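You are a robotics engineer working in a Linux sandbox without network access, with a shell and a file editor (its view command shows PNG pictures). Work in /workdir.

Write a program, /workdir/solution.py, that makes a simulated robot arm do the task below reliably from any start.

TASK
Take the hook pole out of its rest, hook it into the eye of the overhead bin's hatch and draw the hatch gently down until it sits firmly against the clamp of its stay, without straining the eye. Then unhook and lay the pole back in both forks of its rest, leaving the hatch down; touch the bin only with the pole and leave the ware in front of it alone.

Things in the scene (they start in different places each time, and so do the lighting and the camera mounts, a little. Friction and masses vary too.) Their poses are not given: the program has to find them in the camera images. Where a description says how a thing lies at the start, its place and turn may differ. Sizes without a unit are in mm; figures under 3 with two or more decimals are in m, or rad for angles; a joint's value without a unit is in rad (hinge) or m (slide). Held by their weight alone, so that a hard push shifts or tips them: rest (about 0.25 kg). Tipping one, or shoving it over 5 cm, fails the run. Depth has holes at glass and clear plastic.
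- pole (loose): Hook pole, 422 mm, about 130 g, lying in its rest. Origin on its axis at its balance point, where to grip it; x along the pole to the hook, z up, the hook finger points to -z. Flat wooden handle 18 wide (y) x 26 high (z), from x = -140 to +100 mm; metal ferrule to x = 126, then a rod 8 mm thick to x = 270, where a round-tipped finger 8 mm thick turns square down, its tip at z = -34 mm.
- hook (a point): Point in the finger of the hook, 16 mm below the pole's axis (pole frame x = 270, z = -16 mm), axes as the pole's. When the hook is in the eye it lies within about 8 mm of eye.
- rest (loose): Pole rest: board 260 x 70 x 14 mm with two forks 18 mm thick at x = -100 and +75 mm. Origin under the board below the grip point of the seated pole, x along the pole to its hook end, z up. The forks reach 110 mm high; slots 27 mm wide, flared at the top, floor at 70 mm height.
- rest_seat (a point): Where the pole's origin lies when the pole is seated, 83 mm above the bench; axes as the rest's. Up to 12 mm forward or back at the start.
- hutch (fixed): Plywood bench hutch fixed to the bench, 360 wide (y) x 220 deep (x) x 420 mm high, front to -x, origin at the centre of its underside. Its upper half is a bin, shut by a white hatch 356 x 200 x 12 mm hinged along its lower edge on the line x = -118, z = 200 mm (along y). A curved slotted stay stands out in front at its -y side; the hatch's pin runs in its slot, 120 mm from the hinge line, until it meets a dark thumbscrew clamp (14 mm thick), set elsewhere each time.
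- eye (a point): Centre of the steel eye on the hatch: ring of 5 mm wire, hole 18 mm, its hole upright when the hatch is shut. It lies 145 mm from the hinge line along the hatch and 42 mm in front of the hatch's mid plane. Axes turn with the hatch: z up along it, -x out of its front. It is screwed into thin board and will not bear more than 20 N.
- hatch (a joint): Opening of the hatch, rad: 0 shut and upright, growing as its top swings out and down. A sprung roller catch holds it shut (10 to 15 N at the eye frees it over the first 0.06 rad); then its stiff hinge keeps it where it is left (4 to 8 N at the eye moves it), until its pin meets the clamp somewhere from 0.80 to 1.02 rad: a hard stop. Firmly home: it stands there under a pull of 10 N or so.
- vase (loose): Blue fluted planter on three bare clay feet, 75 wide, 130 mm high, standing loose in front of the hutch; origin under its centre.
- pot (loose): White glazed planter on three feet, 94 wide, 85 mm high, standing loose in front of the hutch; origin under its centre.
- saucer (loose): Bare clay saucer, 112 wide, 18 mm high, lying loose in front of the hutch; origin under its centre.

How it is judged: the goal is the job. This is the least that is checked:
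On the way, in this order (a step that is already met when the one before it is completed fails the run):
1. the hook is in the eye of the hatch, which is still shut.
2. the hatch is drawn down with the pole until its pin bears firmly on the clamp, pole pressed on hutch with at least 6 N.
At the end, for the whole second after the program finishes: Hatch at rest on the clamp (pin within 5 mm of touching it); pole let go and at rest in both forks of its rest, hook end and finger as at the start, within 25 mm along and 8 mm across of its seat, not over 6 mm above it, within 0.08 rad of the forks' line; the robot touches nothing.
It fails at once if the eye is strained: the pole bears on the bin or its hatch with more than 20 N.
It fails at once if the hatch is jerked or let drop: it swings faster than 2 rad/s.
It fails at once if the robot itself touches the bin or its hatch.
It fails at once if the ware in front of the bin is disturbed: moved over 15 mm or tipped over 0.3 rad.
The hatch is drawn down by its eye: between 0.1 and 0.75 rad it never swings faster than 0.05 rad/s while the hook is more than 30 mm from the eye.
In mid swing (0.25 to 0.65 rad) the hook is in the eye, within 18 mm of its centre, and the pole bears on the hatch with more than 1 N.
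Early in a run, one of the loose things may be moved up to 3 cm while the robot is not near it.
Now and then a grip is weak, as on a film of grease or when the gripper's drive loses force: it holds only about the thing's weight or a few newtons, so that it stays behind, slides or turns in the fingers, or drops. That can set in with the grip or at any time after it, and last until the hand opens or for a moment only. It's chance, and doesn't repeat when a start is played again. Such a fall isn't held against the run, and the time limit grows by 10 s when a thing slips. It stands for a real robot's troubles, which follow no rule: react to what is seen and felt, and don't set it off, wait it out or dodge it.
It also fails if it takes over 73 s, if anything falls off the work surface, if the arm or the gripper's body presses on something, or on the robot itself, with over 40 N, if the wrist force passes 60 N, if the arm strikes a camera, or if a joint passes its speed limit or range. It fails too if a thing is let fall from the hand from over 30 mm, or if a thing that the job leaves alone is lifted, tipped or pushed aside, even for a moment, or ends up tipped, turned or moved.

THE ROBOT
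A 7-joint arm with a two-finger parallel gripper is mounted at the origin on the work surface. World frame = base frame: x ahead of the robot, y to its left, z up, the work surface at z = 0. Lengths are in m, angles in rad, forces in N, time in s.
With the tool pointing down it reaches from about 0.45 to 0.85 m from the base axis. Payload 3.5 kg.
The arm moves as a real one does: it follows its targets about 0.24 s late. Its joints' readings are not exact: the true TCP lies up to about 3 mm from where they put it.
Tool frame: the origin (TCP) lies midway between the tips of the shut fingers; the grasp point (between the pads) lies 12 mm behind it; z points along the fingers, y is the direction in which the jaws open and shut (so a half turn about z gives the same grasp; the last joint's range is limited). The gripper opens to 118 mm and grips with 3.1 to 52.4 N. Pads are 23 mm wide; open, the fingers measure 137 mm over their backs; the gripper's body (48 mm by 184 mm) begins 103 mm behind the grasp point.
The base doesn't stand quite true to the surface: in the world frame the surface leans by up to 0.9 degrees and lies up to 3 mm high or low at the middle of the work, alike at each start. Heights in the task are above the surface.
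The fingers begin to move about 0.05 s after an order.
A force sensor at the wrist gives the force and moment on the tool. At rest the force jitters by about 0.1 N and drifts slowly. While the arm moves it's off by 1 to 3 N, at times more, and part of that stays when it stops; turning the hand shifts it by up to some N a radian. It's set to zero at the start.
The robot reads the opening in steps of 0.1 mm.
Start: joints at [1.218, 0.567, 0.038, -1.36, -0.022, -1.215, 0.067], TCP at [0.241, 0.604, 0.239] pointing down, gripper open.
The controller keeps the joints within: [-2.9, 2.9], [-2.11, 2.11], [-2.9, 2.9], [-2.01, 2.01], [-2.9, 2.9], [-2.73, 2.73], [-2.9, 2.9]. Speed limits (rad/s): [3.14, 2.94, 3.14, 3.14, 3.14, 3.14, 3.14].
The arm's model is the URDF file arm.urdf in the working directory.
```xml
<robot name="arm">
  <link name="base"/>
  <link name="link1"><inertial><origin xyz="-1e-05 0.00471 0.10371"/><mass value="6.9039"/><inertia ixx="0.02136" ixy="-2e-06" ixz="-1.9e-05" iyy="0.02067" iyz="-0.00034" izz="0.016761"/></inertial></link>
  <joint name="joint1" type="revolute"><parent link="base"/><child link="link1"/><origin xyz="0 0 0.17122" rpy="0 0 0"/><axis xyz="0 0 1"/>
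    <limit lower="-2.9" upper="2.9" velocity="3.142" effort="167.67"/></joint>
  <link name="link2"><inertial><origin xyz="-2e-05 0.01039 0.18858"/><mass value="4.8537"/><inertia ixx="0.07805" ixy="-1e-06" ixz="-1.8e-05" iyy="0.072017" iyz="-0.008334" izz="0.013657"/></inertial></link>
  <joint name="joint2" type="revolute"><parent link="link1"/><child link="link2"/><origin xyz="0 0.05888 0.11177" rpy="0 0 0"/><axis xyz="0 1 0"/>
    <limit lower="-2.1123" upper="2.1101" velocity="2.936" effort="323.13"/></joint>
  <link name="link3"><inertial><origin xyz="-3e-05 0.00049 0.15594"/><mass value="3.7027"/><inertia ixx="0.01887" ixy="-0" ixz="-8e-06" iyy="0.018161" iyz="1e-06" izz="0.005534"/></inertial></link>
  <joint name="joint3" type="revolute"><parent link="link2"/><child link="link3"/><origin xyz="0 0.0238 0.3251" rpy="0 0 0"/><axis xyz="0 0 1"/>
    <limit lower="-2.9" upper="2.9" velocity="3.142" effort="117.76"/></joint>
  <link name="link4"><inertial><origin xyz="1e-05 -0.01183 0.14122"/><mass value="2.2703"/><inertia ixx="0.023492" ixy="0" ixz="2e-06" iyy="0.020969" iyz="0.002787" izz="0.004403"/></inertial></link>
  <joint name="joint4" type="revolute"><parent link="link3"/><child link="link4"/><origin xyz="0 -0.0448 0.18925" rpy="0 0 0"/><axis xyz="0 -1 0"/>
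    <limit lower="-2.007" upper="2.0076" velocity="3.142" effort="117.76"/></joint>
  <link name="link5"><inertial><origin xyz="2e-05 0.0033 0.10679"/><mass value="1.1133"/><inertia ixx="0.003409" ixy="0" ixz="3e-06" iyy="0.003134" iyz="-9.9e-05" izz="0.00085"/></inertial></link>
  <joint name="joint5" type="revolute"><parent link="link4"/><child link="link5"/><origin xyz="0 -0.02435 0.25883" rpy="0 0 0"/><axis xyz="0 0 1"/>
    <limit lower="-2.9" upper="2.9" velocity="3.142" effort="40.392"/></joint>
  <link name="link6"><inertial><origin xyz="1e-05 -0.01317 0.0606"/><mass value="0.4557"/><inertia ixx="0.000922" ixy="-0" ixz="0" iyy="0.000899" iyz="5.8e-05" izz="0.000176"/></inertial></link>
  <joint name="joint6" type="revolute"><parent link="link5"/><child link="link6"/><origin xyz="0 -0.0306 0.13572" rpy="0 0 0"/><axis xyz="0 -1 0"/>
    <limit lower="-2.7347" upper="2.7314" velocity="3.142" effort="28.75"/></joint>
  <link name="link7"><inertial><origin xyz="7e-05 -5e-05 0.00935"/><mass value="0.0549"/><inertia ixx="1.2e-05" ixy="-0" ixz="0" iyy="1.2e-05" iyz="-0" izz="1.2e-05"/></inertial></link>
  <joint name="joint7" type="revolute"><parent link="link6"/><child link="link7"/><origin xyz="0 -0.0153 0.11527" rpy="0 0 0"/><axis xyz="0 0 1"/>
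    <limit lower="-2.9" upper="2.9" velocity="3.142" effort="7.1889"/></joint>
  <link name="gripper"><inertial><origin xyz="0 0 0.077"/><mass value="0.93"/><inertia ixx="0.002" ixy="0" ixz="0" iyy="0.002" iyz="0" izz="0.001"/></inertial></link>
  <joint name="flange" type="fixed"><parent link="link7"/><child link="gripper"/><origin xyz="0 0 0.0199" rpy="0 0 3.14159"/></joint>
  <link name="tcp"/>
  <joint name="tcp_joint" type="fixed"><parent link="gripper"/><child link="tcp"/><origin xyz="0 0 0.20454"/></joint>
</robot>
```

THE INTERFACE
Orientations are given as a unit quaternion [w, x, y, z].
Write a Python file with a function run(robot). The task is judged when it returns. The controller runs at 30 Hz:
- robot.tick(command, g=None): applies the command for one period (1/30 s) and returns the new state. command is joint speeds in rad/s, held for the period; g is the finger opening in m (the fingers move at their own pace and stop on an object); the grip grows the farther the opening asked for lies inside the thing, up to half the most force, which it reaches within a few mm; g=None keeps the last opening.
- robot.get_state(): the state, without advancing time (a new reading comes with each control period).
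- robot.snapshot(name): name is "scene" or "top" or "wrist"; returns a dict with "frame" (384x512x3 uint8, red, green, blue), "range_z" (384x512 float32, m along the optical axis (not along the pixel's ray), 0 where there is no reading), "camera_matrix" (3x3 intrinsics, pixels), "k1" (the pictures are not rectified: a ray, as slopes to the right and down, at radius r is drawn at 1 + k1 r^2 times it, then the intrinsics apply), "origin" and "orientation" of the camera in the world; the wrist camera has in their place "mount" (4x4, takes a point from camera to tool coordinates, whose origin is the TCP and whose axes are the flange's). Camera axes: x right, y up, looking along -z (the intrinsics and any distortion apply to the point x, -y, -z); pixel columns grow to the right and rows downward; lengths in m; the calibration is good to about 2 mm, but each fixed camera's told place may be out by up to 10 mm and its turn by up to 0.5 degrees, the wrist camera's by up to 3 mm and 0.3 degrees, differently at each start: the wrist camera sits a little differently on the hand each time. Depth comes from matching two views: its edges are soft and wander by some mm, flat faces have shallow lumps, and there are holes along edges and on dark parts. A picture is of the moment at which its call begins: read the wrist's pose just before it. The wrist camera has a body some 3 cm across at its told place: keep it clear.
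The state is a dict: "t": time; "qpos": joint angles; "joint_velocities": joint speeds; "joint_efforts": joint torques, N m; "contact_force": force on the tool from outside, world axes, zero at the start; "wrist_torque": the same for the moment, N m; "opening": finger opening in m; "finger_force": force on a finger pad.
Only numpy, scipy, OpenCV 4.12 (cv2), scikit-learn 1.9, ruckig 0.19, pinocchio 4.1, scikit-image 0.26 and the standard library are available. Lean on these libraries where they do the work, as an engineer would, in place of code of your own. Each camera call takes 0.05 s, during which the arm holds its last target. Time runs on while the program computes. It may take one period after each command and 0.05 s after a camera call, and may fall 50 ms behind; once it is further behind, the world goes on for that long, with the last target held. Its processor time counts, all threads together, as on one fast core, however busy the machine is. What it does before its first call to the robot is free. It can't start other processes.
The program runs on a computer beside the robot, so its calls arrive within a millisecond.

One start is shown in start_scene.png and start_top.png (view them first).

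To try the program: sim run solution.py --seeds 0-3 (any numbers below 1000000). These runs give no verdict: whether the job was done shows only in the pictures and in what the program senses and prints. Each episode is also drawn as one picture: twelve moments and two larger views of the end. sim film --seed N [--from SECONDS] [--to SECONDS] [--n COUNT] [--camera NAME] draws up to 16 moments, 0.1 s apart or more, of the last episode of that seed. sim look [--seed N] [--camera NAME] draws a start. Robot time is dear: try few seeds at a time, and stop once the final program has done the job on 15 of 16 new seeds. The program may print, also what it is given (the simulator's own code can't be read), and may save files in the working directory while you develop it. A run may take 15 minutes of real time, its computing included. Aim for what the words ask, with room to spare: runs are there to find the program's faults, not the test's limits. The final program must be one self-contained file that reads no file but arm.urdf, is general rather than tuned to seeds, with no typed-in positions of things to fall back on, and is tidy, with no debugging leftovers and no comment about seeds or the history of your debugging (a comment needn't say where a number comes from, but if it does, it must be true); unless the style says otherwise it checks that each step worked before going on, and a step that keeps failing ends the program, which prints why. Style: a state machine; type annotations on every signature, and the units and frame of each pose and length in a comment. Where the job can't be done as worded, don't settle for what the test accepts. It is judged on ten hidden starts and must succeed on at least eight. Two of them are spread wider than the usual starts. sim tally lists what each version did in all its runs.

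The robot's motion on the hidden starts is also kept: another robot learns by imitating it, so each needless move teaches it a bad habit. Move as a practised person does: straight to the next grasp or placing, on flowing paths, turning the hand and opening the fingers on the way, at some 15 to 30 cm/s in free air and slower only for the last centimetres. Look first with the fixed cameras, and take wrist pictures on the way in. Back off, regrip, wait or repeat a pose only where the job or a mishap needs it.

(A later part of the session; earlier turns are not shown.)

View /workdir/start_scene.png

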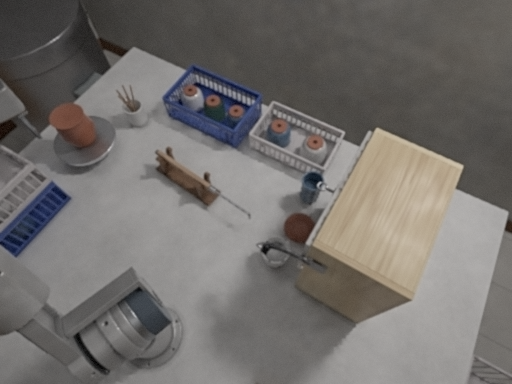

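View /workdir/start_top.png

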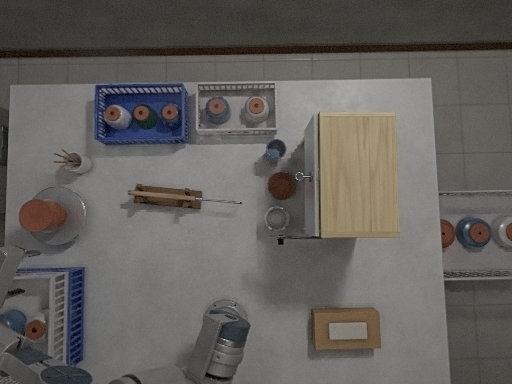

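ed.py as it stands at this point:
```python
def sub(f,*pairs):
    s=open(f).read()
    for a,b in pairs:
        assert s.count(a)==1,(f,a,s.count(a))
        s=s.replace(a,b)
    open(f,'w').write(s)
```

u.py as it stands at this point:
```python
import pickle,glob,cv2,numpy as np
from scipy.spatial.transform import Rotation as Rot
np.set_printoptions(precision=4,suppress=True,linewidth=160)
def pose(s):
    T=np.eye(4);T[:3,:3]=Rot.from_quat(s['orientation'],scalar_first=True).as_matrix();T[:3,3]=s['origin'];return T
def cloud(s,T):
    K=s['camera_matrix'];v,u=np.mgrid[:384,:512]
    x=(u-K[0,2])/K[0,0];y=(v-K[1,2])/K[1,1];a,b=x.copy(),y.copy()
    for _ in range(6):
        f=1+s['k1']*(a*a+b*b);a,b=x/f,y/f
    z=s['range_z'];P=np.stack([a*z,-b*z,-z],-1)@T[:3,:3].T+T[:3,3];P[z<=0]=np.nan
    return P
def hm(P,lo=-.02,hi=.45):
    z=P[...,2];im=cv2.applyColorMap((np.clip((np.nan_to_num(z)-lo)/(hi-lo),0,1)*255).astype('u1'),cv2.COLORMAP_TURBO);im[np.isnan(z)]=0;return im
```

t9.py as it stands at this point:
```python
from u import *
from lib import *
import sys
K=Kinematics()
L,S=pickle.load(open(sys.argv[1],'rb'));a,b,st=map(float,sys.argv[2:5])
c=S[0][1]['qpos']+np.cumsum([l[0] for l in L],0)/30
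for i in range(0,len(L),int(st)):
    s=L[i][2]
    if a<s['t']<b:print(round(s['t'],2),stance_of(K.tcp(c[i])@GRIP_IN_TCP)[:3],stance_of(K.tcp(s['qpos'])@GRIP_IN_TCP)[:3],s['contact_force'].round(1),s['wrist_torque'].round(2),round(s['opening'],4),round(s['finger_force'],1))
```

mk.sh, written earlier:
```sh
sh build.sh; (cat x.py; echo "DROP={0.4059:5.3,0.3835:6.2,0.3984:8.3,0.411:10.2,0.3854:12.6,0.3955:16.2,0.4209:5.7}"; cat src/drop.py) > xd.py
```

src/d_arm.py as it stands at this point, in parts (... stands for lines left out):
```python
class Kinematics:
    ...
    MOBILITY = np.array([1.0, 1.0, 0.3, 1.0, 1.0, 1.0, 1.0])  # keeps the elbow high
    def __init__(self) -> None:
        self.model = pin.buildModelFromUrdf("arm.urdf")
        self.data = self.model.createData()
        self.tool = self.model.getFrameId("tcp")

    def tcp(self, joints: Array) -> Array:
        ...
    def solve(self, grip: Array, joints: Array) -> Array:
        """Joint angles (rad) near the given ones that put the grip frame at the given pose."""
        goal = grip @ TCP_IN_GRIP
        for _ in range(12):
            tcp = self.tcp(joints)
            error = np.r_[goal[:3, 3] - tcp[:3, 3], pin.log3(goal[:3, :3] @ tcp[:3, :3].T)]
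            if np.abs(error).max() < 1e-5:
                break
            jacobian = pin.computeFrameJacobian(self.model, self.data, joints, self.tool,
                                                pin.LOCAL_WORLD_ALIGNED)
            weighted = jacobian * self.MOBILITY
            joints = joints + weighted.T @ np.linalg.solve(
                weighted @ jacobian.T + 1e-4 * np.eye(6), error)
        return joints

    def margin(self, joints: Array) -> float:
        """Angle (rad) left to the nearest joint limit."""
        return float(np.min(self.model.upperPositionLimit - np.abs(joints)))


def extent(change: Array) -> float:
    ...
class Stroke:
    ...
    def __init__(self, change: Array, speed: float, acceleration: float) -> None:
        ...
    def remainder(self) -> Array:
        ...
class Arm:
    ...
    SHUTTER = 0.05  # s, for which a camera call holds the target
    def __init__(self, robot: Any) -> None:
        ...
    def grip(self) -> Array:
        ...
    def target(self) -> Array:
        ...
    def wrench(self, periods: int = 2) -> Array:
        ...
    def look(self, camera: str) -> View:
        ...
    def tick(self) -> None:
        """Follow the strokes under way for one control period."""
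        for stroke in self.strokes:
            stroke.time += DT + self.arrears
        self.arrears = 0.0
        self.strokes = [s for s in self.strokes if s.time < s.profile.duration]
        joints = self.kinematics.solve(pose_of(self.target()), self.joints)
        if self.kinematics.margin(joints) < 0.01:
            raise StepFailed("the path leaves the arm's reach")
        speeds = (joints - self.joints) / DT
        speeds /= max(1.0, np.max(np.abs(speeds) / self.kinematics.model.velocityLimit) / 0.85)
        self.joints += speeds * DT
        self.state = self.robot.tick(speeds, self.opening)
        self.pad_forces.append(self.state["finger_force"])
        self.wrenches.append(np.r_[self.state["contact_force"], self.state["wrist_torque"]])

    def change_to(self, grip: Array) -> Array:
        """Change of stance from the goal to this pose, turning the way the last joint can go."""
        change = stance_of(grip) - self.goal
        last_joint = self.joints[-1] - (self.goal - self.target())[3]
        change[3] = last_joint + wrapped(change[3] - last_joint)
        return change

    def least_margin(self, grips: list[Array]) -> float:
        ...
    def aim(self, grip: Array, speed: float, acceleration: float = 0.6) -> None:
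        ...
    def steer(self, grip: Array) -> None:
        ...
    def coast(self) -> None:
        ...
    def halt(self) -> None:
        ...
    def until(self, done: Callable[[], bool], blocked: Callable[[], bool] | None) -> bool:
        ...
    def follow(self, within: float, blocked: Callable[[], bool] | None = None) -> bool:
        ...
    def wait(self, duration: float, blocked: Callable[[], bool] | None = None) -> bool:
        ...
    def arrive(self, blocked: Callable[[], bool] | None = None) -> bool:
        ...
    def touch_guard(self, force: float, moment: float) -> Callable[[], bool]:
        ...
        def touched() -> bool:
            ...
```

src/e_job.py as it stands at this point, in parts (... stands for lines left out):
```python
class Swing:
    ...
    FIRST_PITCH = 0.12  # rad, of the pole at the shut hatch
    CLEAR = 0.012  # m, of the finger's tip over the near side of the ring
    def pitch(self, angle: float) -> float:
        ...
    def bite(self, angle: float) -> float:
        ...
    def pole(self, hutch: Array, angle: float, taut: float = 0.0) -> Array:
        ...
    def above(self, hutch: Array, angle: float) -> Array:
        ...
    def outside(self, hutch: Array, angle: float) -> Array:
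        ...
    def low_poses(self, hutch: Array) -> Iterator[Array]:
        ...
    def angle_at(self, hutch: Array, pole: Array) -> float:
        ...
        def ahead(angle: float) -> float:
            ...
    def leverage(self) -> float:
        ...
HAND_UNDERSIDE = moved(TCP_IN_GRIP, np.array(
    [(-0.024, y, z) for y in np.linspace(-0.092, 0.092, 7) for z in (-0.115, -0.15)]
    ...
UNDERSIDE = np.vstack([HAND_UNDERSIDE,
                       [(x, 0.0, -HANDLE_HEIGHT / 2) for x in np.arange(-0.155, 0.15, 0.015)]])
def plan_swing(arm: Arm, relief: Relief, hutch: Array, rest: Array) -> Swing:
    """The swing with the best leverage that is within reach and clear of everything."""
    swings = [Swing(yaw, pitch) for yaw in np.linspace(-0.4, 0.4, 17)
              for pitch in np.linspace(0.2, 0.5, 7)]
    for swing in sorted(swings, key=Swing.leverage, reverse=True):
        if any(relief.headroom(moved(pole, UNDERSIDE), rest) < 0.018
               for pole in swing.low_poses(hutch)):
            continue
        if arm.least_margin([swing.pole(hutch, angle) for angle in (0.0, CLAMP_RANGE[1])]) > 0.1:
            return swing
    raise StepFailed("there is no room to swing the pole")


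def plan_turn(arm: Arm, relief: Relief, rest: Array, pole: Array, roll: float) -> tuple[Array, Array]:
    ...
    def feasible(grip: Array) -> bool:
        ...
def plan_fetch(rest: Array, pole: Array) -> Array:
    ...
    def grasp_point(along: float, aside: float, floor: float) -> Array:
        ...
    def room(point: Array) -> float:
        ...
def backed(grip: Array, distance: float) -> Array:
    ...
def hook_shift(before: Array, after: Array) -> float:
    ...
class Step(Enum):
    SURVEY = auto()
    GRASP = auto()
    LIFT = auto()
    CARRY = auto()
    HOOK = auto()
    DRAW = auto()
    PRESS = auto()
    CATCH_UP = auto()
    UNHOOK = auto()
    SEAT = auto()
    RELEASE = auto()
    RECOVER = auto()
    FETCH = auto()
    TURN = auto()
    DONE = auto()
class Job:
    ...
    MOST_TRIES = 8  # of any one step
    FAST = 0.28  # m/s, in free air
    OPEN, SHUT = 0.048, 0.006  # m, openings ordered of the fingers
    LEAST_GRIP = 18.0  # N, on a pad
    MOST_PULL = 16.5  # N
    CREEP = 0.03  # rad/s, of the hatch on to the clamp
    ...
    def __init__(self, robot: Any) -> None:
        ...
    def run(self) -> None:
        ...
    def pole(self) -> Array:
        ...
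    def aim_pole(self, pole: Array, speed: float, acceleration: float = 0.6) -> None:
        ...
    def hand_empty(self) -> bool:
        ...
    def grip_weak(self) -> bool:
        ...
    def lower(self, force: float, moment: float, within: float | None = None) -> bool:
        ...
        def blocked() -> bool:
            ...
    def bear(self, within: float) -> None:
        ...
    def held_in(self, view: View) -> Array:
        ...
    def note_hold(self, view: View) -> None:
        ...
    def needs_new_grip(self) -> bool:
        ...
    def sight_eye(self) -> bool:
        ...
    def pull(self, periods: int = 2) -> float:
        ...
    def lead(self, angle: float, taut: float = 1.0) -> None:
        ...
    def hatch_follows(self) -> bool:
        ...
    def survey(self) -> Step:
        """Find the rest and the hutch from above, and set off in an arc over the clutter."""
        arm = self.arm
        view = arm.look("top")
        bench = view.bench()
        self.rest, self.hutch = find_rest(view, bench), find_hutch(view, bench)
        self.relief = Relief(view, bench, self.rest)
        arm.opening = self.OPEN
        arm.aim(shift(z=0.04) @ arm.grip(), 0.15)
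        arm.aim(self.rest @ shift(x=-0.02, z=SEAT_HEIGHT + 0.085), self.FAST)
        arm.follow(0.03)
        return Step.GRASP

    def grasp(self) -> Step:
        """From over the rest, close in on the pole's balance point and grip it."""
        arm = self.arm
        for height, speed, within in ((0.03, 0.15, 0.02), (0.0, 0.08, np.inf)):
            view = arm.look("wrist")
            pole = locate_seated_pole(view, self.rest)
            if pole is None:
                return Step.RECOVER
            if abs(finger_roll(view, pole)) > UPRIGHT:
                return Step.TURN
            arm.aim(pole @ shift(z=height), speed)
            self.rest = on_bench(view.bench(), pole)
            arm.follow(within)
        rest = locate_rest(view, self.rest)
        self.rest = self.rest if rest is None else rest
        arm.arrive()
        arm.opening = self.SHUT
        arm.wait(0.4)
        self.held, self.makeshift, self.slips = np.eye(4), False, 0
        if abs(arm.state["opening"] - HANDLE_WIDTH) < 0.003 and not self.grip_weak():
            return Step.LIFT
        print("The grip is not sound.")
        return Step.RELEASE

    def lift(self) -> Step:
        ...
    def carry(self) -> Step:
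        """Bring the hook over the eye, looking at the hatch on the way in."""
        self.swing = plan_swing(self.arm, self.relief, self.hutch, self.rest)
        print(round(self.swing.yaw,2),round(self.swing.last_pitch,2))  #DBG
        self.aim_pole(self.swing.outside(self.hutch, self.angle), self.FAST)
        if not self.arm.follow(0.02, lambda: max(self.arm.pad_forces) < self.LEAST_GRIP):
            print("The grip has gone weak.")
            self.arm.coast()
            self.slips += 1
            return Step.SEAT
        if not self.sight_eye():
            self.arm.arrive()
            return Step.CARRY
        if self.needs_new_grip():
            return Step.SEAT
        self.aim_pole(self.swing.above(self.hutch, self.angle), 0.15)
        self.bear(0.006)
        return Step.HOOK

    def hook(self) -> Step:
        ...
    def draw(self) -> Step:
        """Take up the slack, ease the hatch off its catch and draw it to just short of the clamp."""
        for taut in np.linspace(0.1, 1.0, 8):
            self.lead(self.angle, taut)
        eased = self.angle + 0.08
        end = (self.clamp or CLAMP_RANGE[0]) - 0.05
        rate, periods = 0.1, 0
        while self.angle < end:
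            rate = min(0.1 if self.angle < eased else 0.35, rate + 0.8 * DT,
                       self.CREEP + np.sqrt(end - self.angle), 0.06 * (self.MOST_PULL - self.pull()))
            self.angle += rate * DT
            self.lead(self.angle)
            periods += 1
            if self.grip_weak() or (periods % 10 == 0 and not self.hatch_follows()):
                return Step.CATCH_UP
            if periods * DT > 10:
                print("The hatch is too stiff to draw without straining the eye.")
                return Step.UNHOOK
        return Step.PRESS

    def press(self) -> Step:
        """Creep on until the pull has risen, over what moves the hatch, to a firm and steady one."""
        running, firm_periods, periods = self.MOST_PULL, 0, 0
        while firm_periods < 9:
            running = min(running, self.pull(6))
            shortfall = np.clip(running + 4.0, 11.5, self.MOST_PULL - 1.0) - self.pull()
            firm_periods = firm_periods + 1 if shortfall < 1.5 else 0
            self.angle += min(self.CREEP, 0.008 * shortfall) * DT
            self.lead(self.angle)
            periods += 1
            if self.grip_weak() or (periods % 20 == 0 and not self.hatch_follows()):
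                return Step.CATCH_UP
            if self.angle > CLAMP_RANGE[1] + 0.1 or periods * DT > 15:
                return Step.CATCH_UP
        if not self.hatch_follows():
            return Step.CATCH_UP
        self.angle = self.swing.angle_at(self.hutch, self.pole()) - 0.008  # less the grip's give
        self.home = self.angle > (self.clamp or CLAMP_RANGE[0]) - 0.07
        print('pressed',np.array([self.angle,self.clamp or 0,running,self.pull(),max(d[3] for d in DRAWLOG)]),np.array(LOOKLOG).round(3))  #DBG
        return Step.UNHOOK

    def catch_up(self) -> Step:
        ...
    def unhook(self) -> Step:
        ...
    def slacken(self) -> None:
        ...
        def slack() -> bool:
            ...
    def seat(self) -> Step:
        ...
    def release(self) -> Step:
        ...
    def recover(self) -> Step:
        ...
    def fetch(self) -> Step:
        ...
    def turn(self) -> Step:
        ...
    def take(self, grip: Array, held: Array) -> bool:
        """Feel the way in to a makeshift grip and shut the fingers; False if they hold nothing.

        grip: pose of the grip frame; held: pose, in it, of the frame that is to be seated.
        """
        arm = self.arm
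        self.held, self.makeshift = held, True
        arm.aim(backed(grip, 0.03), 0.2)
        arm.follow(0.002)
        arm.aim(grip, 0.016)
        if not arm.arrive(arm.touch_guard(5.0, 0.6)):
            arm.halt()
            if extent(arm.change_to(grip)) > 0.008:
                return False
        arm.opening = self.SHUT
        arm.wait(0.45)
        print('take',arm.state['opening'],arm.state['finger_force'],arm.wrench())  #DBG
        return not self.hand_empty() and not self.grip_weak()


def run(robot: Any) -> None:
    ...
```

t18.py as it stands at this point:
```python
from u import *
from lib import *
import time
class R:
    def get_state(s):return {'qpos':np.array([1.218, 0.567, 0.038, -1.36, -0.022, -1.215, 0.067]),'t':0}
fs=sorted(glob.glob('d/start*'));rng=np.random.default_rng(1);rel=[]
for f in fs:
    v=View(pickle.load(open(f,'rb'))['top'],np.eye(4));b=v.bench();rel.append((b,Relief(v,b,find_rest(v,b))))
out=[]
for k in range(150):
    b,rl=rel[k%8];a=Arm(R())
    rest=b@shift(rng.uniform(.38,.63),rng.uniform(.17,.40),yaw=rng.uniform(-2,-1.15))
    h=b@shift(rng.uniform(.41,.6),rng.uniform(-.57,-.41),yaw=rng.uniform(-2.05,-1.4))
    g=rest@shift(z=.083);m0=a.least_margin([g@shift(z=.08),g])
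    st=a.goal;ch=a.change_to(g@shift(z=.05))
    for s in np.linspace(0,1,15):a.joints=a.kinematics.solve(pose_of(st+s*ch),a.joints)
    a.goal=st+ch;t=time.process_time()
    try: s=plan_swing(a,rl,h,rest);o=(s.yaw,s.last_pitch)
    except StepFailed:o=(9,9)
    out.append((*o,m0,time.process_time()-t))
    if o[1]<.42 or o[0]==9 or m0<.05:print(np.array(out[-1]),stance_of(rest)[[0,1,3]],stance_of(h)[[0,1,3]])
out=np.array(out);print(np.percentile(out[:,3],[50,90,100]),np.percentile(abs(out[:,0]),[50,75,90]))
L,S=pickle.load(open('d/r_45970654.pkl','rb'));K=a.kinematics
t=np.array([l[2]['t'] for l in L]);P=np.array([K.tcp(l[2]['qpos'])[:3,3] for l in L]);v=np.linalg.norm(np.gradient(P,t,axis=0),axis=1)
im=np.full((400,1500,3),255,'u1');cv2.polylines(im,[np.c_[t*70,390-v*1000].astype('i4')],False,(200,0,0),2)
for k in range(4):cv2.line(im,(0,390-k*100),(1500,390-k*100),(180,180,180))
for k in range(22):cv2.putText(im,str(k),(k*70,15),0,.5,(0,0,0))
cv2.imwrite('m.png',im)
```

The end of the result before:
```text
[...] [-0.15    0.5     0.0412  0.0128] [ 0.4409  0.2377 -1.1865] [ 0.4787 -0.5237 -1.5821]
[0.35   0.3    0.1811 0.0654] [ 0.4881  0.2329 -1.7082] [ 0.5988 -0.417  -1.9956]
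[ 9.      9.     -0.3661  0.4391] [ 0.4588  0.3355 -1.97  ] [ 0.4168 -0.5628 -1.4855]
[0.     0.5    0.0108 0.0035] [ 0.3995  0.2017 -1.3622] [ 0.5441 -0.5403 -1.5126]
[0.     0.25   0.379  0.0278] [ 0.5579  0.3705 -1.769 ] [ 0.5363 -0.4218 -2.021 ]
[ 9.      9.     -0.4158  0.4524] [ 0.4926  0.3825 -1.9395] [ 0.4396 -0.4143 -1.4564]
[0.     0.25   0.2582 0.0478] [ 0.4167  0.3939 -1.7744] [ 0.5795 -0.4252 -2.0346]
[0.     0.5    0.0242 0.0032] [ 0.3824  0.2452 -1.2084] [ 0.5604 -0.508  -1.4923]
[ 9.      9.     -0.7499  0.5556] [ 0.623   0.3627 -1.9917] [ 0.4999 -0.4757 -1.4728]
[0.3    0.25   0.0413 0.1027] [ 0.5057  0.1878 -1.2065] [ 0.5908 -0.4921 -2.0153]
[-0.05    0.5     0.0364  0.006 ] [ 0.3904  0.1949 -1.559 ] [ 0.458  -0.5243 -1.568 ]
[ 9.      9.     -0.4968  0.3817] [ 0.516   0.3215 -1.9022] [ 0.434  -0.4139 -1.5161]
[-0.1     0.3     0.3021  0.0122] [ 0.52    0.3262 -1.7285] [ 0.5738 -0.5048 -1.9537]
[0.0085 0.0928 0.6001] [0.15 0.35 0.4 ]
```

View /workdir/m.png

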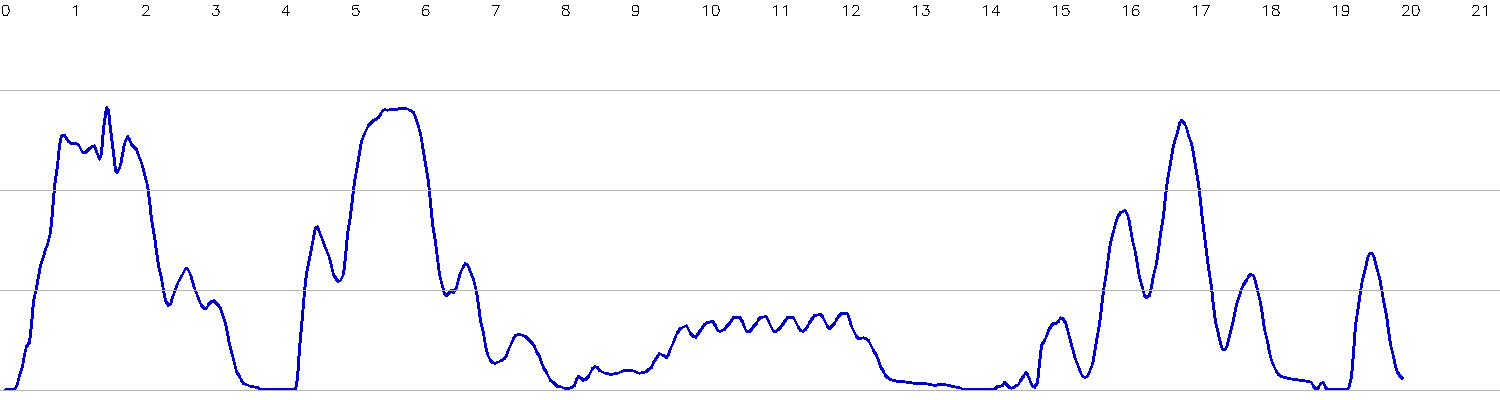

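```bash
cd /workdir; python3 - <<'E'
from ed import sub
sub('src/d_arm.py',('''        last_joint = self.joints[-1] - (self.goal - self.target())[3]
        change[3] = last_joint + wrapped(change[3] - last_joint)
        return change''','''        bearing = np.arctan2(grip[1, 3], grip[0, 3]) - self.goal[3]
        change[3] = bearing + wrapped(change[3] - bearing)
        return change'''),
('''            weighted = jacobian * self.MOBILITY
            joints = joints + weighted.T @ np.linalg.solve(
                weighted @ jacobian.T + 1e-4 * np.eye(6), error)
''','''            mobility = self.MOBILITY.copy()
            mobility[-1] *= np.clip((self.limits[-1] - abs(joints[-1])) / 0.5, 0.05, 1.0) ** 2
            weighted = jacobian * mobility
            step = weighted.T @ np.linalg.solve(weighted @ jacobian.T + 1e-4 * np.eye(6), error)
            joints = np.clip(joints + step, -self.limits, self.limits)
'''),
('''        self.tool = self.model.getFrameId("tcp")
''','''        self.tool = self.model.getFrameId("tcp")
        self.limits = self.model.upperPositionLimit - 0.015  # rad, either way
'''),
("np.min(self.model.upperPositionLimit - np.abs(joints))","np.min(self.limits - np.abs(joints))"),
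('''        joints = self.kinematics.solve(pose_of(self.target()), self.joints)
        if self.kinematics.margin(joints) < 0.01:
''','''        target = self.target()
        joints = self.kinematics.solve(pose_of(target), self.joints)
        reached = (self.kinematics.tcp(joints) @ GRIP_IN_TCP)[:3, 3]
        if np.linalg.norm(reached - target[:3]) > 0.012:
'''),
('''that put the grip frame at the given pose."""''','''that put the grip frame at the given pose.

        The other joints take over from the last as it nears its limit.
        """'''))
sub('src/e_job.py',("np.linspace(-0.4, 0.4, 17)","np.linspace(-0.5, 0.5, 21)"),
('''        self.swing = plan_swing(self.arm, self.relief, self.hutch, self.rest)
        print(round(self.swing.yaw,2),round(self.swing.last_pitch,2))  #DBG
''',''),
('''        arm.opening = self.SHUT
        arm.wait(0.4)
''','''        arm.opening = self.SHUT
        arm.wait(0.2)
        self.swing = plan_swing(arm, self.relief, self.hutch, self.rest)
        print(round(self.swing.yaw,2),round(self.swing.last_pitch,2),end=' ')  #DBG
        arm.wait(0.2)
'''),
('''            self.angle += rate * DT
            self.lead(self.angle)
            periods += 1
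''','''            periods += 1
            by_picture = periods % 10 < 2  # these periods make up for the camera's pause
            self.angle += rate * (DT + by_picture * Arm.SHUTTER / 2)
            self.lead(self.angle)
'''))
s=open('t18.py').read()
s=s.replace("for s in np.linspace(0,1,15):a.joints=a.kinematics.solve(pose_of(st+s*ch),a.joints)","vm=0\n    for s in np.linspace(0,1,55):j=a.kinematics.solve(pose_of(st+s*ch),a.joints);vm=max(vm,abs(j-a.joints).max()*30);a.joints=j")
s=s.replace("o[1]<.42 or","o[1]<.3 or vm>2.5 or").replace("stance_of(h)[[0,1,3]])","stance_of(h)[[0,1,3]],a.joints.round(2),round(vm,1))")
s=s[:s.index("L,S=")]
open('t18.py','w').write(s)
E
sh mk.sh; OMP_NUM_THREADS=1 python3 t18.py
```

```text
[0.2    0.5    0.     0.0065] [ 0.4278  0.1887 -1.273 ] [ 0.5736 -0.4297 -1.7433] [ 1.26  0.84 -0.58 -1.81 -0.28 -0.97  2.25] 1.9
[0.45   0.5    0.0127 0.0077] [ 0.4485  0.1716 -1.4511] [ 0.5468 -0.4363 -1.8668] [ 1.09  0.84 -0.47 -1.74 -0.29 -1.07  2.34] 1.9
[-0.15    0.5     0.014   0.0199] [ 0.3885  0.2129 -1.4265] [ 0.5184 -0.5446 -1.4311] [ 1.22  0.82 -0.44 -1.78 -0.26 -1.11  2.43] 2.0
[0.05   0.25   0.3443 0.1515] [ 0.6186  0.3532 -1.4292] [ 0.5705 -0.4198 -2.0354] [ 0.94  1.19 -0.38 -0.85 -0.26 -1.56  2.2 ] 1.8
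[0.45   0.45   0.0253 0.0116] [ 0.4521  0.1924 -1.3702] [ 0.5336 -0.4729 -2.0279] [ 1.13  0.83 -0.46 -1.73 -0.33 -1.08  2.33] 1.9
[0.1    0.5    0.0435 0.0127] [ 0.4715  0.1834 -1.456 ] [ 0.4188 -0.559  -1.9981] [ 1.07  0.87 -0.46 -1.66 -0.3  -1.12  2.33] 1.9
[0.45   0.45   0.     0.0126] [ 0.4029  0.2183 -1.157 ] [ 0.548  -0.4311 -2.0179] [ 1.38  0.85 -0.61 -1.85 -0.26 -0.91  2.22] 1.9
[0.45   0.45   0.     0.0113] [ 0.4391  0.1781 -1.3453] [ 0.5906 -0.5338 -1.9443] [ 1.19  0.86 -0.55 -1.78 -0.27 -0.99  2.26] 1.9
[-0.4     0.5     0.0483  0.0783] [ 0.4669  0.189  -1.4477] [ 0.48   -0.48   -1.4612] [ 1.08  0.87 -0.46 -1.66 -0.29 -1.12  2.33] 1.9
[-0.15    0.5     0.0262  0.0141] [ 0.4409  0.2377 -1.1865] [ 0.4787 -0.5237 -1.5821] [ 1.24  0.84 -0.47 -1.76 -0.37 -1.    2.3 ] 1.9
[0.     0.5    0.     0.0067] [ 0.3995  0.2017 -1.3622] [ 0.5441 -0.5403 -1.5126] [ 1.25  0.81 -0.5  -1.8  -0.28 -1.07  2.36] 2.0
[0.05   0.25   0.2515 0.179 ] [ 0.4167  0.3939 -1.7744] [ 0.5795 -0.4252 -2.0346] [ 1.13  1.07 -0.38 -1.08 -0.03 -1.68  2.61] 2.0
[0.     0.5    0.0093 0.0063] [ 0.3824  0.2452 -1.2084] [ 0.5604 -0.508  -1.4923] [ 1.33  0.79 -0.45 -1.82 -0.34 -1.05  2.37] 1.9
[9.     9.     0.3076 1.4023] [ 0.623   0.3627 -1.9917] [ 0.4999 -0.4757 -1.4728] [ 0.66  1.6  -0.52  0.18  0.13 -2.36  2.55] 11.8
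[0.3    0.25   0.0263 0.1559] [ 0.5057  0.1878 -1.2065] [ 0.5908 -0.4921 -2.0153] [ 1.11  0.86 -0.5  -1.72 -0.4  -0.95  2.21] 1.8
[-0.05    0.5     0.0214  0.0111] [ 0.3904  0.1949 -1.559 ] [ 0.458  -0.5243 -1.568 ] [ 1.16  0.83 -0.44 -1.75 -0.22 -1.16  2.46] 2.1
[0.0096 0.0575 1.4023] [0.175 0.35  0.45 ]
```

```bash
cd /workdir; python3 - <<'E'
from ed import sub
sub('src/e_job.py',('''        arm.aim(self.rest @ shift(x=-0.02, z=SEAT_HEIGHT + 0.085), self.FAST)
        arm.follow(0.03)
''','''        # The hand leans late, and less for a far rest, which keeps the wrist within the arm's reach.
        over_rest = self.rest @ shift(z=SEAT_HEIGHT + 0.085)
        arm.aim(over_rest @ shift(pitch=-0.45), self.FAST)
        arm.follow(0.2)
        ease = np.clip(0.55 - np.linalg.norm(self.rest[:2, 3]), -0.2, 0.0)
        arm.aim(over_rest @ shift(pitch=ease), 0.15)
        arm.follow(0.03)
'''))
E
sh mk.sh; cat > t19.py <<'E'
from u import *
from lib import *
import lib
class R:
    def __init__(s):s.q=np.array([1.218, 0.567, 0.038, -1.36, -0.022, -1.215, 0.067]);s.t=0;s.vm=0;s.Q=[]
    def get_state(s):return {'qpos':s.q.copy(),'t':s.t,'contact_force':np.zeros(3),'wrist_torque':np.zeros(3),'finger_force':26,'opening':.018}
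    def tick(s,c,g):s.q=s.q+c/30;s.t+=1/30;s.vm=max(s.vm,abs(c).max());s.Q.append(s.q);return s.get_state()
fs=sorted(glob.glob('d/start*'));rng=np.random.default_rng(2);rel=[]
for f in fs:
    v=View(pickle.load(open(f,'rb'))['top'],np.eye(4));b=v.bench();rel.append((b,Relief(v,b,find_rest(v,b))))
for k in range(200):
    b,rl=rel[k%8];r=R();a=Arm(r)
    rest=b@shift(rng.uniform(.38,.63),rng.uniform(.17,.40),yaw=rng.uniform(-2,-1.15))
    h=b@shift(rng.uniform(.41,.6),rng.uniform(-.57,-.41),yaw=rng.uniform(-2.05,-1.3))
    ph=0
    try:
        a.aim(shift(z=0.04) @ a.grip(), 0.15);o=rest@shift(z=.168);a.aim(o@shift(pitch=-.45),.28);a.follow(.2)
        a.aim(o@shift(pitch=np.clip(0.55 - np.linalg.norm(rest[:2, 3]), -0.2, 0.0)),.15);a.follow(.03);ph=1
        g=rest@shift(z=.083);a.aim(g@shift(z=.03),.15);a.follow(.02);a.aim(g,.08);a.follow(0);ph=2
        s=plan_swing(a,rl,h,rest);ph=3;a.aim(g@shift(z=.075),.2);a.follow(.03);a.aim(s.outside(h,0),.28);a.follow(.02);a.aim(s.above(h,0),.15);a.follow(.005);a.aim(s.pole(h,0),.05);a.follow(0);ph=4
        for th in np.linspace(0,1.03,100):a.steer(s.pole(h,th,1))
        ph=5;a.aim(s.above(h,1.02),.07);a.follow(0);a.aim(s.outside(h,1.02),.2);a.follow(.03);a.aim(g@shift(z=.06),.28);a.follow(.005);a.aim(g,.12);a.follow(0);ph=6
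    except StepFailed as e:pass
    Q=np.array(r.Q)
    if ph<6 or r.vm>2.4 or (abs(Q)>a.kinematics.limits-.01).any():print(ph,round(r.vm,1),stance_of(rest)[[0,1,3]].round(2),stance_of(h)[[0,1,3]].round(2),abs(Q).max(0).round(2),abs(Q[:,3]).min().round(2))
E
OMP_NUM_THREADS=1 python3 t19.py
```

```text
Traceback (most recent call last):
  File "/workdir/t19.py", line 20, in <module>
    s=plan_swing(a,rl,h,rest);ph=3;a.aim(g@shift(z=.075),.2);a.follow(.03);a.aim(s.outside(h,0),.28);a.follow(.02);a.aim(s.above(h,0),.15);a.follow(.005);a.aim(s.pole(h,0),.05);a.follow(0);ph=4
                                                                                 ~~~~~~~~~^^^^^
  File "/workdir/lib.py", line 776, in outside
    hook = moved(self.above(hutch, angle), HOOK)
                 ~~~~~~~~~~^^^^^^^^^^^^^^
  File "/workdir/lib.py", line 772, in above
    return self.pole(hutch, angle) @ shift(z=WIRE_RADIUS - HOOK_TIP[2] - self.bite(angle) + self.CLEAR)
           ~~~~~~~~~^^^^^^^^^^^^^^
  File "/workdir/lib.py", line 764, in pole
    eye = HINGE + moved(shift(pitch=angle), EYE) - (EYE_NEARER, 0.0, 0.0)
                        ~~~~~^^^^^^^^^^^^^
  File "/workdir/lib.py", line 94, in shift
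    return pose_of(np.array([x, y, z, yaw, pitch, roll]))
  File "/workdir/lib.py", line 80, in pose_of
    pose[:3, :3] = pin.rpy.rpyToMatrix(stance[5], -stance[4], stance[3])
                   ~~~~~~~~~~~~~~~~~~~^^^^^^^^^^^^^^^^^^^^^^^^^^^^^^^^^^
Boost.Python.ArgumentError: Python argument types in
    None.rpyToMatrix(numpy.int64, numpy.int64, numpy.int64)
did not match C++ signature:
    rpyToMatrix(Eigen::MatrixBase<Eigen::Matrix<double, 3, 1, 0, 3, 1> > rpy)
    rpyToMatrix(double roll, double pitch, double yaw)
```

```bash
cd /workdir; sed -i 's/np.array(\[x, y, z, yaw, pitch, roll\]))/np.array([x, y, z, yaw, pitch, roll], dtype=float))/' src/a_head.py; sh mk.sh; OMP_NUM_THREADS=1 python3 t19.py
```

```text
2 2.2 [ 0.38  0.19 -1.25] [ 0.43 -0.47 -1.74] [1.3  0.84 0.43 1.99 0.42 1.21 2.47] 1.36
5 2.7 [ 0.43  0.19 -1.16] [ 0.58 -0.51 -1.7 ] [1.22 1.59 1.75 1.98 0.95 2.26 2.42] 0.01
3 2.7 [ 0.43  0.4  -1.74] [ 0.57 -0.45 -2.04] [1.22 1.32 0.66 1.55 0.46 2.26 2.61] 0.01
3 2.7 [ 0.5   0.2  -1.36] [ 0.59 -0.46 -2.05] [1.22 1.28 0.47 1.81 0.42 2.13 2.34] 0.14
5 2.7 [ 0.59  0.22 -1.3 ] [ 0.57 -0.46 -1.99] [1.22 1.61 2.09 1.67 1.23 2.26 2.21] 0.0
```

```bash
cd /workdir; python3 - <<'E'
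from ed import sub
sub('src/d_arm.py',('''        """Angle (rad) left to the nearest joint limit."""
        return float(np.min(self.limits - np.abs(joints)))''','''        """Angle (rad) left to the nearest joint limit, or to an all but straight elbow."""
        return float(min(np.min(self.limits - np.abs(joints)), -joints[3] - 0.35))'''))
sub('src/e_job.py',('''        if arm.least_margin([swing.pole(hutch, angle) for angle in (0.0, CLAMP_RANGE[1])]) > 0.1:
''','''        way = [swing.outside(hutch, 0.0), swing.pole(hutch, CLAMP_RANGE[1]),
               swing.outside(hutch, CLAMP_RANGE[1])]
        if arm.least_margin(way) >= min(0.1, arm.kinematics.margin(arm.joints) / 2):
'''))
E
sh mk.sh; OMP_NUM_THREADS=1 python3 t19.py; sim run xd.py --seeds 1,3,4 | grep -v -e printed -e drawn
```

```text
6 2.2 [ 0.38  0.19 -1.25] [ 0.43 -0.47 -1.74] [1.3  1.18 0.51 1.99 0.5  1.56 2.49] 1.36
6 2.2 [ 0.43  0.19 -1.16] [ 0.58 -0.51 -1.7 ] [1.22 1.22 0.49 1.98 0.63 1.44 2.42] 1.29
seed 1: ran (49.18 s, 0.07 s of it while the program computed)
  peaks (forces smoothed over 0.04 s; joint_speed as a share of its limit): {'wrist_N': 29.59, 'joint_speed': 0.51}
    SURVEY 0.0; GRASP 1.98; 0.1 0.5 LIFT 3.92; held [-0.0005  0.0023 -0.0021 -0.0053 -0.0013 -0.    ] 26.143199801445007
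    CARRY 4.45; The pole has left the hand.
    RECOVER 6.78; spot top [ 0.2557 -0.1333  0.0095 -0.2221 -0.0136  0.0065]
    FETCH 9.53; fetch [ 0.2687 -0.1259  0.0092 -0.2309 -0.0012  0.0063]
    take 0.025776 26.20027720928192 [-1.0009  1.0673  1.9883  0.0265  0.1037 -0.0255]
    SEAT 14.15; prong [ 0.0016 -0.0015] [0.0152 0.0154]
    touch [-0.0008  0.      0.1029  0.0013 -0.0004  0.001 ]
    RELEASE 17.27; seated [ 0.0012 -0.0071  0.0911  0.0282  0.0257  2.1197]
    GRASP 19.2; TURN 19.25; turn 2.1369829177856445 [ 0.      0.      0.      0.2879 -0.3508  0.7114] [ 0.      0.      0.     -0.4767 -0.5339 -0.7927]
    take 0.028368 25.616287667894255 [-2.699  -1.6584 23.3638 -1.1714 -2.3586 -0.5661]
    SEAT 24.18; prong [-0.0022 -0.0038] [0.0155 0.0145]
    touch [ 0.      0.0002  0.0997 -0.001  -0.0016 -0.0001]
    RELEASE 27.47; seated [-0.      0.0001  0.0829 -0.0069 -0.0021  0.    ]
    GRASP 29.7; -0.15 0.5 LIFT 31.48; held [ 0.001   0.0019 -0.0013 -0.0007  0.0005  0.    ] 26.177372932434082
    CARRY 32.02; HOOK 34.32; DRAW 35.63; PRESS 39.07; pressed [ 0.8498  0.8647  2.4085 12.6184 12.6184] [0.009 0.004 0.004 0.008 0.008 0.007 0.012 0.011 0.012 0.017 0.015 0.013]
    UNHOOK 41.55; after 0.868359618102351
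    SEAT 43.52; prong [0.     0.0002] [0.0158 0.0142]
    touch [-0.0002  0.0004  0.0831 -0.     -0.0006  0.0012]
    RELEASE 46.52; seated [-0.0003  0.0002  0.0829 -0.0042 -0.0028  0.    ]
    Done: the hatch is on its clamp and the pole is in its rest.
    unhook F [12 13 12 10  5  1  1  1  1  1  1  0  1  1  1  1  1  1  0  1  0  1  0]
    gap 0.133 saved d/r_48564196.pkl
seed 3: ran (42.33 s, 0.05 s of it while the program computed)
  peaks (forces smoothed over 0.04 s; joint_speed as a share of its limit): {'wrist_N': 14.56, 'joint_speed': 0.5}
    SURVEY 0.0; GRASP 2.08; 0.15 0.5 LIFT 4.05; held [ 0.002  -0.0001 -0.0008 -0.0018 -0.0021  0.    ] 26.178434193134308
    CARRY 4.58; HOOK 6.65; DRAW 7.97; CATCH_UP 10.28; HELD NONE
    catch 0.4449809655501242 0.4031404399938029 True [-0.0058  0.0005 -0.0054  0.0041  0.0102 -0.0018]
    UNHOOK 10.52; The pole has left the hand.
    RECOVER 11.23; spot top [ 0.3011 -0.0679  0.1255 -0.0164  0.8767  0.0131]
    FETCH 13.47; fetch [ 0.2871 -0.0705  0.1188 -0.0225  0.8668  0.0128]
    take 0.023328 23.094906562855613 [-0.394   1.3859  4.177   0.0947 -0.0904 -0.0276]
    SEAT 19.02; prong [ 0.0015 -0.0009] [0.0143 0.0144]
    touch [-0.0001  0.0005  0.0909  0.0003 -0.0004  0.0011]
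    RELEASE 22.57; seated [-0.0023 -0.0009  0.0826 -0.0097 -0.0021  0.    ]
    GRASP 24.5; 0.15 0.5 LIFT 26.28; held [ 0.002   0.0001 -0.0007 -0.0034 -0.0004 -0.    ] 26.169103682041168
    CARRY 26.82; CARRY 28.48; HOOK 29.2; DRAW 30.48; PRESS 32.62; pressed [ 0.7991  0.8231  2.8868 12.7231 12.7231] [0.011 0.009 0.012 0.015 0.016 0.016 0.016 0.017 0.02  0.019 0.022 0.021 0.016]
    UNHOOK 34.7; after 0.8262759815727604
    SEAT 36.97; prong [-0.0002 -0.0018] [0.0155 0.0138]
    touch [-0.0002  0.0004  0.0828  0.0002 -0.0005  0.0011]
    RELEASE 39.73; seated [-0.0015  0.001   0.0826  0.0042 -0.0023  0.    ]
    Done: the hatch is on its clamp and the pole is in its rest.
    unhook F [0 0 0 1 1 0 0 0 1 1 1 1 1 1 0 0 0 0 1 1 1 1 1]
    unhook F [13 13 13 13 12 13 10  6  2  1  0  1  0  1  1  1  1  1  0  1  1  1  1]
    gap 0.133 saved d/r_48482484.pkl
    WEAK [10.9667 17.5833] 6 [ 0.     22.9027 22.9561 22.9321 22.9322 22.9329]
seed 4: ran (53.95 s, 0.07 s of it while the program computed)
  peaks (forces smoothed over 0.04 s; joint_speed as a share of its limit): {'wrist_N': 51.79, 'joint_speed': 0.58}
    SURVEY 0.0; GRASP 1.92; -0.05 0.5 LIFT 3.82; held [-0.     -0.     -0.0007 -0.0008  0.0026 -0.    ] 26.183652877807617
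    CARRY 4.35; HOOK 6.65; DRAW 7.97; PRESS 11.6; CATCH_UP 12.68; HELD NONE
    catch 0.9220638806824424 0.9361171495356212 True [ 0.0017  0.0005  0.0052  0.001  -0.0104  0.0015]
    UNHOOK 12.92; The pole has left the hand.
    RECOVER 13.67; spot top [ 0.3072  0.0008  0.0958 -0.3592  0.6299  0.0101]
    FETCH 15.83; fetch [ 0.307   0.0038  0.0979 -0.3306  0.6393  0.0107]
    take 0.018144 25.66135436296463 [ 0.401   0.9467 -0.0745  0.532  -0.0313 -0.0017]
    SEAT 21.12; The pole has left the hand.
    RECOVER 22.18; spot top [ 0.2908 -0.0172  0.0947 -0.242   0.6146  0.012 ]
    FETCH 24.72; fetch [ 0.2917 -0.0151  0.096  -0.2194  0.6272  0.0124]
    take 0.017856 26.17074877023697 [ 0.473   0.4732  0.3723  0.3551 -0.0412 -0.0487]
    SEAT 30.0; prong [-0.0009 -0.0011] [0.0154 0.0138]
    touch [-0.0001  0.0005  0.0849  0.0001 -0.0006  0.0011]
    RELEASE 33.85; seated [ 0.0005 -0.0003  0.0828  0.0116 -0.0022  0.    ]
    GRASP 35.78; -0.05 0.5 LIFT 37.57; The grip has gone weak.
    RELEASE 37.6; seated [ 0.0001 -0.0003  0.0829  0.0195 -0.0027  0.    ]
    GRASP 38.83; -0.05 0.5 LIFT 40.62; held [-0.      0.0001 -0.0007 -0.0018  0.0016  0.    ] 26.189371347427368
    CARRY 41.15; CARRY 42.82; HOOK 43.77; DRAW 44.98; PRESS 45.25; pressed [ 0.911   0.9354  0.1062 12.3983 12.3983] [0.014 0.008 0.01  0.01  0.01  0.013 0.015 0.018 0.021 0.016 0.014]
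    UNHOOK 46.33; after 0.9363384762429315
    SEAT 48.43; prong [ 0.0003 -0.0002] [0.0155 0.0134]
    touch [-0.0008  0.0002  0.083   0.0011 -0.0006  0.0011]
    RELEASE 51.33; seated [-0.0005  0.0009  0.0829 -0.0102 -0.0035  0.    ]
    Done: the hatch is on its clamp and the pole is in its rest.
    unhook F [1 0 1 1 1 1 1 1 0 0 1 0 0 1 1 1 0 0 1 1 1 0 1]
    unhook F [13 13 13 13  9  2  1  1  1  1  1  1  0  1  0  0  1  1  1  1  1  1  0]
    gap 0.133 saved d/r_48609104.pkl
    WEAK [13.3667 13.4   ] 2 [0. 0.]
3 run
```

```bash
cd /workdir; mv d/r_48* dd/; python3 t9.py dd/r_48609104.pkl 18.6 22.3 3; echo;  python3 t9.py dd/r_48609104.pkl 27.7 30 3
```

```text
18.68 [0.4971 0.0011 0.0918] [0.4977 0.0034 0.0949] [ 0.3  0.6 -0.3] [ 0.46 -0.06  0.01] 0.048 0.0
18.78 [0.4971 0.0009 0.0916] [0.4976 0.0024 0.0937] [ 0.4  0.5 -0.3] [ 0.48 -0.07  0.02] 0.048 0.0
18.88 [0.4971 0.0009 0.0916] [0.4975 0.0017 0.0928] [0.3 0.5 0.1] [ 0.48 -0.06  0.  ] 0.048 0.0
18.98 [0.4971 0.0009 0.0916] [0.4975 0.0013 0.0923] [ 0.6  0.3 -0.1] [ 0.48 -0.07  0.01] 0.048 0.0
19.08 [0.4971 0.0009 0.0916] [0.4975 0.0012 0.0921] [0.8 0.3 0.1] [ 0.48 -0.05 -0.01] 0.0471 0.0
19.18 [0.4971 0.0009 0.0916] [0.4975 0.0012 0.0921] [ 0.4  0.8 -0.1] [ 0.47 -0.06  0.  ] 0.0301 0.0
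19.28 [0.4971 0.0009 0.0916] [0.4976 0.0012 0.092 ] [ 0.5  0.9 -0.3] [ 0.55 -0.04  0.  ] 0.0181 25.7
19.38 [0.4971 0.0009 0.0916] [0.4976 0.0012 0.092 ] [0.4 0.8 0. ] [ 0.54 -0.03  0.01] 0.0181 25.7
19.48 [0.4971 0.0009 0.0916] [0.4976 0.0012 0.092 ] [ 0.6  0.9 -0. ] [ 0.53 -0.04 -0.01] 0.0181 25.7
19.58 [0.4971 0.0013 0.092 ] [0.4976 0.0012 0.092 ] [ 0.6  0.8 -0.2] [ 0.53 -0.03  0.  ] 0.0181 25.7
19.68 [0.4973 0.0035 0.095 ] [0.4976 0.0012 0.092 ] [0.5 0.9 0.2] [ 0.54 -0.04 -0.01] 0.0181 25.7
19.78 [0.4977 0.0071 0.0997] [0.4976 0.0012 0.092 ] [0.5 1.1 0.1] [ 0.52 -0.03 -0.02] 0.0181 25.7
19.88 [0.4981 0.0107 0.1045] [0.4963 0.0007 0.0926] [ 1.1  4.4 -4.7] [ 1.84 -0.18  0.02] 0.0181 25.7
19.98 [0.4985 0.0144 0.1092] [0.4965 0.0024 0.0965] [ 1.2  3.8 -5.4] [ 1.98 -0.24 -0.05] 0.0179 26.1
20.08 [0.4988 0.018  0.114 ] [0.497  0.006  0.1028] [ 0.2  1.  -3.7] [ 1.41 -0.18 -0.21] 0.0179 26.2
20.18 [0.4992 0.0216 0.1188] [0.4979 0.0102 0.1086] [ 0.2  0.4 -2.7] [ 1.25 -0.13 -0.25] 0.0179 26.2
20.28 [0.4996 0.0249 0.123 ] [0.4988 0.0145 0.1138] [ 0.1  0.3 -2.6] [ 1.26 -0.14 -0.22] 0.0179 26.2
20.38 [0.4997 0.0266 0.1253] [0.4995 0.0185 0.1187] [ 0.5  1.  -3.4] [ 1.32 -0.13 -0.18] 0.0179 26.2
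20.48 [0.5    0.0295 0.1284] [0.5001 0.022  0.1225] [ 0.5  0.8 -3.1] [ 1.49 -0.17 -0.09] 0.0179 26.2
20.58 [0.5007 0.0362 0.1358] [0.5001 0.0253 0.1254] [ 0.6 -0.1 -1.6] [ 0.63 -0.08 -0.  ] 0.0179 26.2
20.68 [0.5018 0.0468 0.1475] [0.5001 0.0296 0.1293] [ 0.2 -0.2 -1.6] [ 0.61 -0.07 -0.  ] 0.0179 26.2
20.78 [0.5032 0.0598 0.1618] [0.5006 0.0382 0.1362] [ 0.3  0.5 -2.5] [ 0.54 -0.07 -0.  ] 0.0179 26.2
20.88 [0.5046 0.0733 0.1766] [0.5001 0.0443 0.1485] [ -0.8 -14.6   2.4] [-2.22  0.17  0.2 ] 0.0179 26.2
20.98 [0.506  0.0867 0.1913] [0.5004 0.0507 0.1632] [ -0.7 -26.2   5.5] [-4.78  0.35  0.41] 0.0179 26.2
21.08 [0.5074 0.1001 0.2061] [0.5006 0.0576 0.1786] [ -1.8 -37.2   6.8] [-7.25  0.55  0.56] 0.018 26.2
21.18 [0.5086 0.1127 0.2198] [0.5014 0.0663 0.1934] [ -2.4 -43.2   5.8] [-8.46  0.61  0.63] 0.018 26.2
21.28 [0.5086 0.1242 0.2289] [0.5028 0.0778 0.2072] [ -2.2 -44.1   3.9] [-8.72  0.6   0.61] 0.018 26.2
21.38 [0.5061 0.1359 0.231 ] [0.504  0.0897 0.2194] [ -1.9 -45.5   2.6] [-8.91  0.6   0.58] 0.018 26.2
21.48 [0.5008 0.1487 0.2262] [0.504  0.1008 0.228 ] [ -2.7 -46.2   1.6] [-9.25  0.58  0.53] 0.018 26.2
21.58 [0.4931 0.1646 0.2167] [0.5019 0.1109 0.2315] [ -3.3 -47.3   1. ] [-9.56  0.53  0.55] 0.018 26.2
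21.68 [0.4833 0.1846 0.2045] [0.5004 0.1227 0.2312] [ -1.3 -47.1   1.4] [-9.55  0.42  0.45] 0.0179 26.2
21.78 [0.4726 0.2064 0.191 ] [0.4949 0.139  0.2239] [ -1.7 -45.    1. ] [-9.08  0.4   0.23] 0.0179 26.2
21.88 [0.4618 0.2285 0.1775] [0.4866 0.1582 0.2134] [ -1.9 -46.1   2. ] [-9.33  0.36 -0.14] 0.0179 26.2
21.98 [0.4512 0.2501 0.1642] [0.4774 0.1785 0.2027] [ -1.1 -48.5   5.2] [-10.16   0.22  -0.38] 0.018 26.2
22.08 [0.4418 0.2692 0.1525] [0.4682 0.1996 0.191 ] [  0.3 -49.9   6.1] [-10.61  -0.06  -0.31] 0.0179 25.8
22.18 [0.4347 0.2838 0.1436] [0.4598 0.2255 0.1778] [4.2 0.4 0.7] [-0.07 -0.26  0.03] 0.0125 0.0
22.28 [0.4347 0.2838 0.1446] [0.4507 0.2632 0.1653] [ 0.7  2.8 -1.3] [ 0.26  0.03 -0.  ] 0.0132 0.0

27.73 [0.4752 0.0117 0.0897] [0.4756 0.0126 0.0911] [ 0.6  0.5 -0.1] [ 0.47 -0.01  0.02] 0.048 0.0
27.83 [0.4752 0.0117 0.0897] [0.4756 0.0122 0.0905] [0.5 0.3 0.2] [ 0.48 -0.01  0.01] 0.048 0.0
27.93 [0.4752 0.0117 0.0897] [0.4757 0.012  0.0903] [0.6 0.6 0.2] [ 0.46 -0.02  0.  ] 0.048 0.0
28.03 [0.4752 0.0117 0.0897] [0.4757 0.012  0.0902] [ 0.3  0.5 -0.1] [ 0.46 -0.02  0.01] 0.037 0.0
28.13 [0.4752 0.0117 0.0897] [0.4756 0.0119 0.0902] [-0.2  0.2  0.6] [ 0.3   0.08 -0.07] 0.0179 26.2
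28.23 [0.4752 0.0117 0.0897] [0.4757 0.0119 0.0902] [0.6 0.4 0.3] [ 0.36 -0.05 -0.04] 0.0179 26.2
28.33 [0.4752 0.0117 0.0897] [0.4757 0.0119 0.0901] [0.4 0.4 0.4] [ 0.35 -0.04 -0.05] 0.0179 26.2
28.43 [0.4752 0.0118 0.0899] [0.4756 0.0119 0.0901] [0.6 0.5 0.6] [ 0.35 -0.05 -0.04] 0.0179 26.2
28.53 [0.4752 0.0133 0.0919] [0.4756 0.0119 0.0901] [0.7 0.7 0.4] [ 0.35 -0.05 -0.05] 0.0179 26.2
28.63 [0.4752 0.0166 0.0963] [0.4756 0.0119 0.0901] [0.6 0.7 0.3] [ 0.34 -0.06 -0.04] 0.0179 26.2
28.73 [0.4752 0.0202 0.1011] [0.4751 0.0116 0.0904] [ 0.8  0.5 -1.9] [ 0.73 -0.02  0.02] 0.0179 26.2
28.83 [0.4751 0.0238 0.106 ] [0.4729 0.0107 0.0939] [-0.2 -0.2 -1.8] [ 0.61  0.04 -0.03] 0.0179 26.2
28.93 [0.4751 0.0273 0.1108] [0.4741 0.0148 0.0995] [ 0.4  1.1 -1.1] [ 0.65  0.   -0.  ] 0.0179 26.2
29.03 [0.4751 0.0309 0.1156] [0.4751 0.0195 0.1053] [ 0.7  1.  -1.2] [ 0.66 -0.03 -0.01] 0.0179 26.2
29.13 [0.475  0.0344 0.1203] [0.4755 0.0237 0.1107] [ 0.5  0.9 -1.7] [ 0.63 -0.01  0.01] 0.0179 26.2
29.23 [0.475  0.0366 0.1232] [0.4756 0.0278 0.1156] [ 0.2  0.4 -1.6] [ 0.63 -0.01 -0.01] 0.0179 26.2
29.33 [0.475  0.0386 0.1254] [0.4756 0.0322 0.1194] [ 0.5  0.4 -1.4] [ 0.66 -0.02 -0.  ] 0.0179 26.2
29.43 [0.475  0.044  0.1313] [0.4755 0.0354 0.1223] [ 0.3  0.9 -1.6] [ 0.64 -0.02 -0.01] 0.0179 26.2
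29.53 [0.4749 0.0535 0.1416] [0.4751 0.0389 0.1257] [ 0.5  0.2 -1.6] [ 0.63  0.   -0.  ] 0.0179 26.2
29.63 [0.4748 0.0661 0.1553] [0.4747 0.046  0.1316] [ 0.7  0.9 -2.1] [ 0.6 -0.   0. ] 0.0179 26.2
29.73 [0.4747 0.0796 0.17  ] [0.4747 0.0559 0.1411] [ 0.8  0.1 -2. ] [ 0.59  0.01 -0.01] 0.0179 26.2
29.83 [0.4745 0.0932 0.1847] [0.4747 0.0671 0.1534] [ 1.1 -0.  -1.6] [ 0.53 -0.02  0.  ] 0.0179 26.2
29.93 [0.4744 0.1067 0.1994] [0.4747 0.0794 0.1671] [ 1.1  0.1 -1.3] [ 0.48 -0.03  0.02] 0.0179 26.2
```

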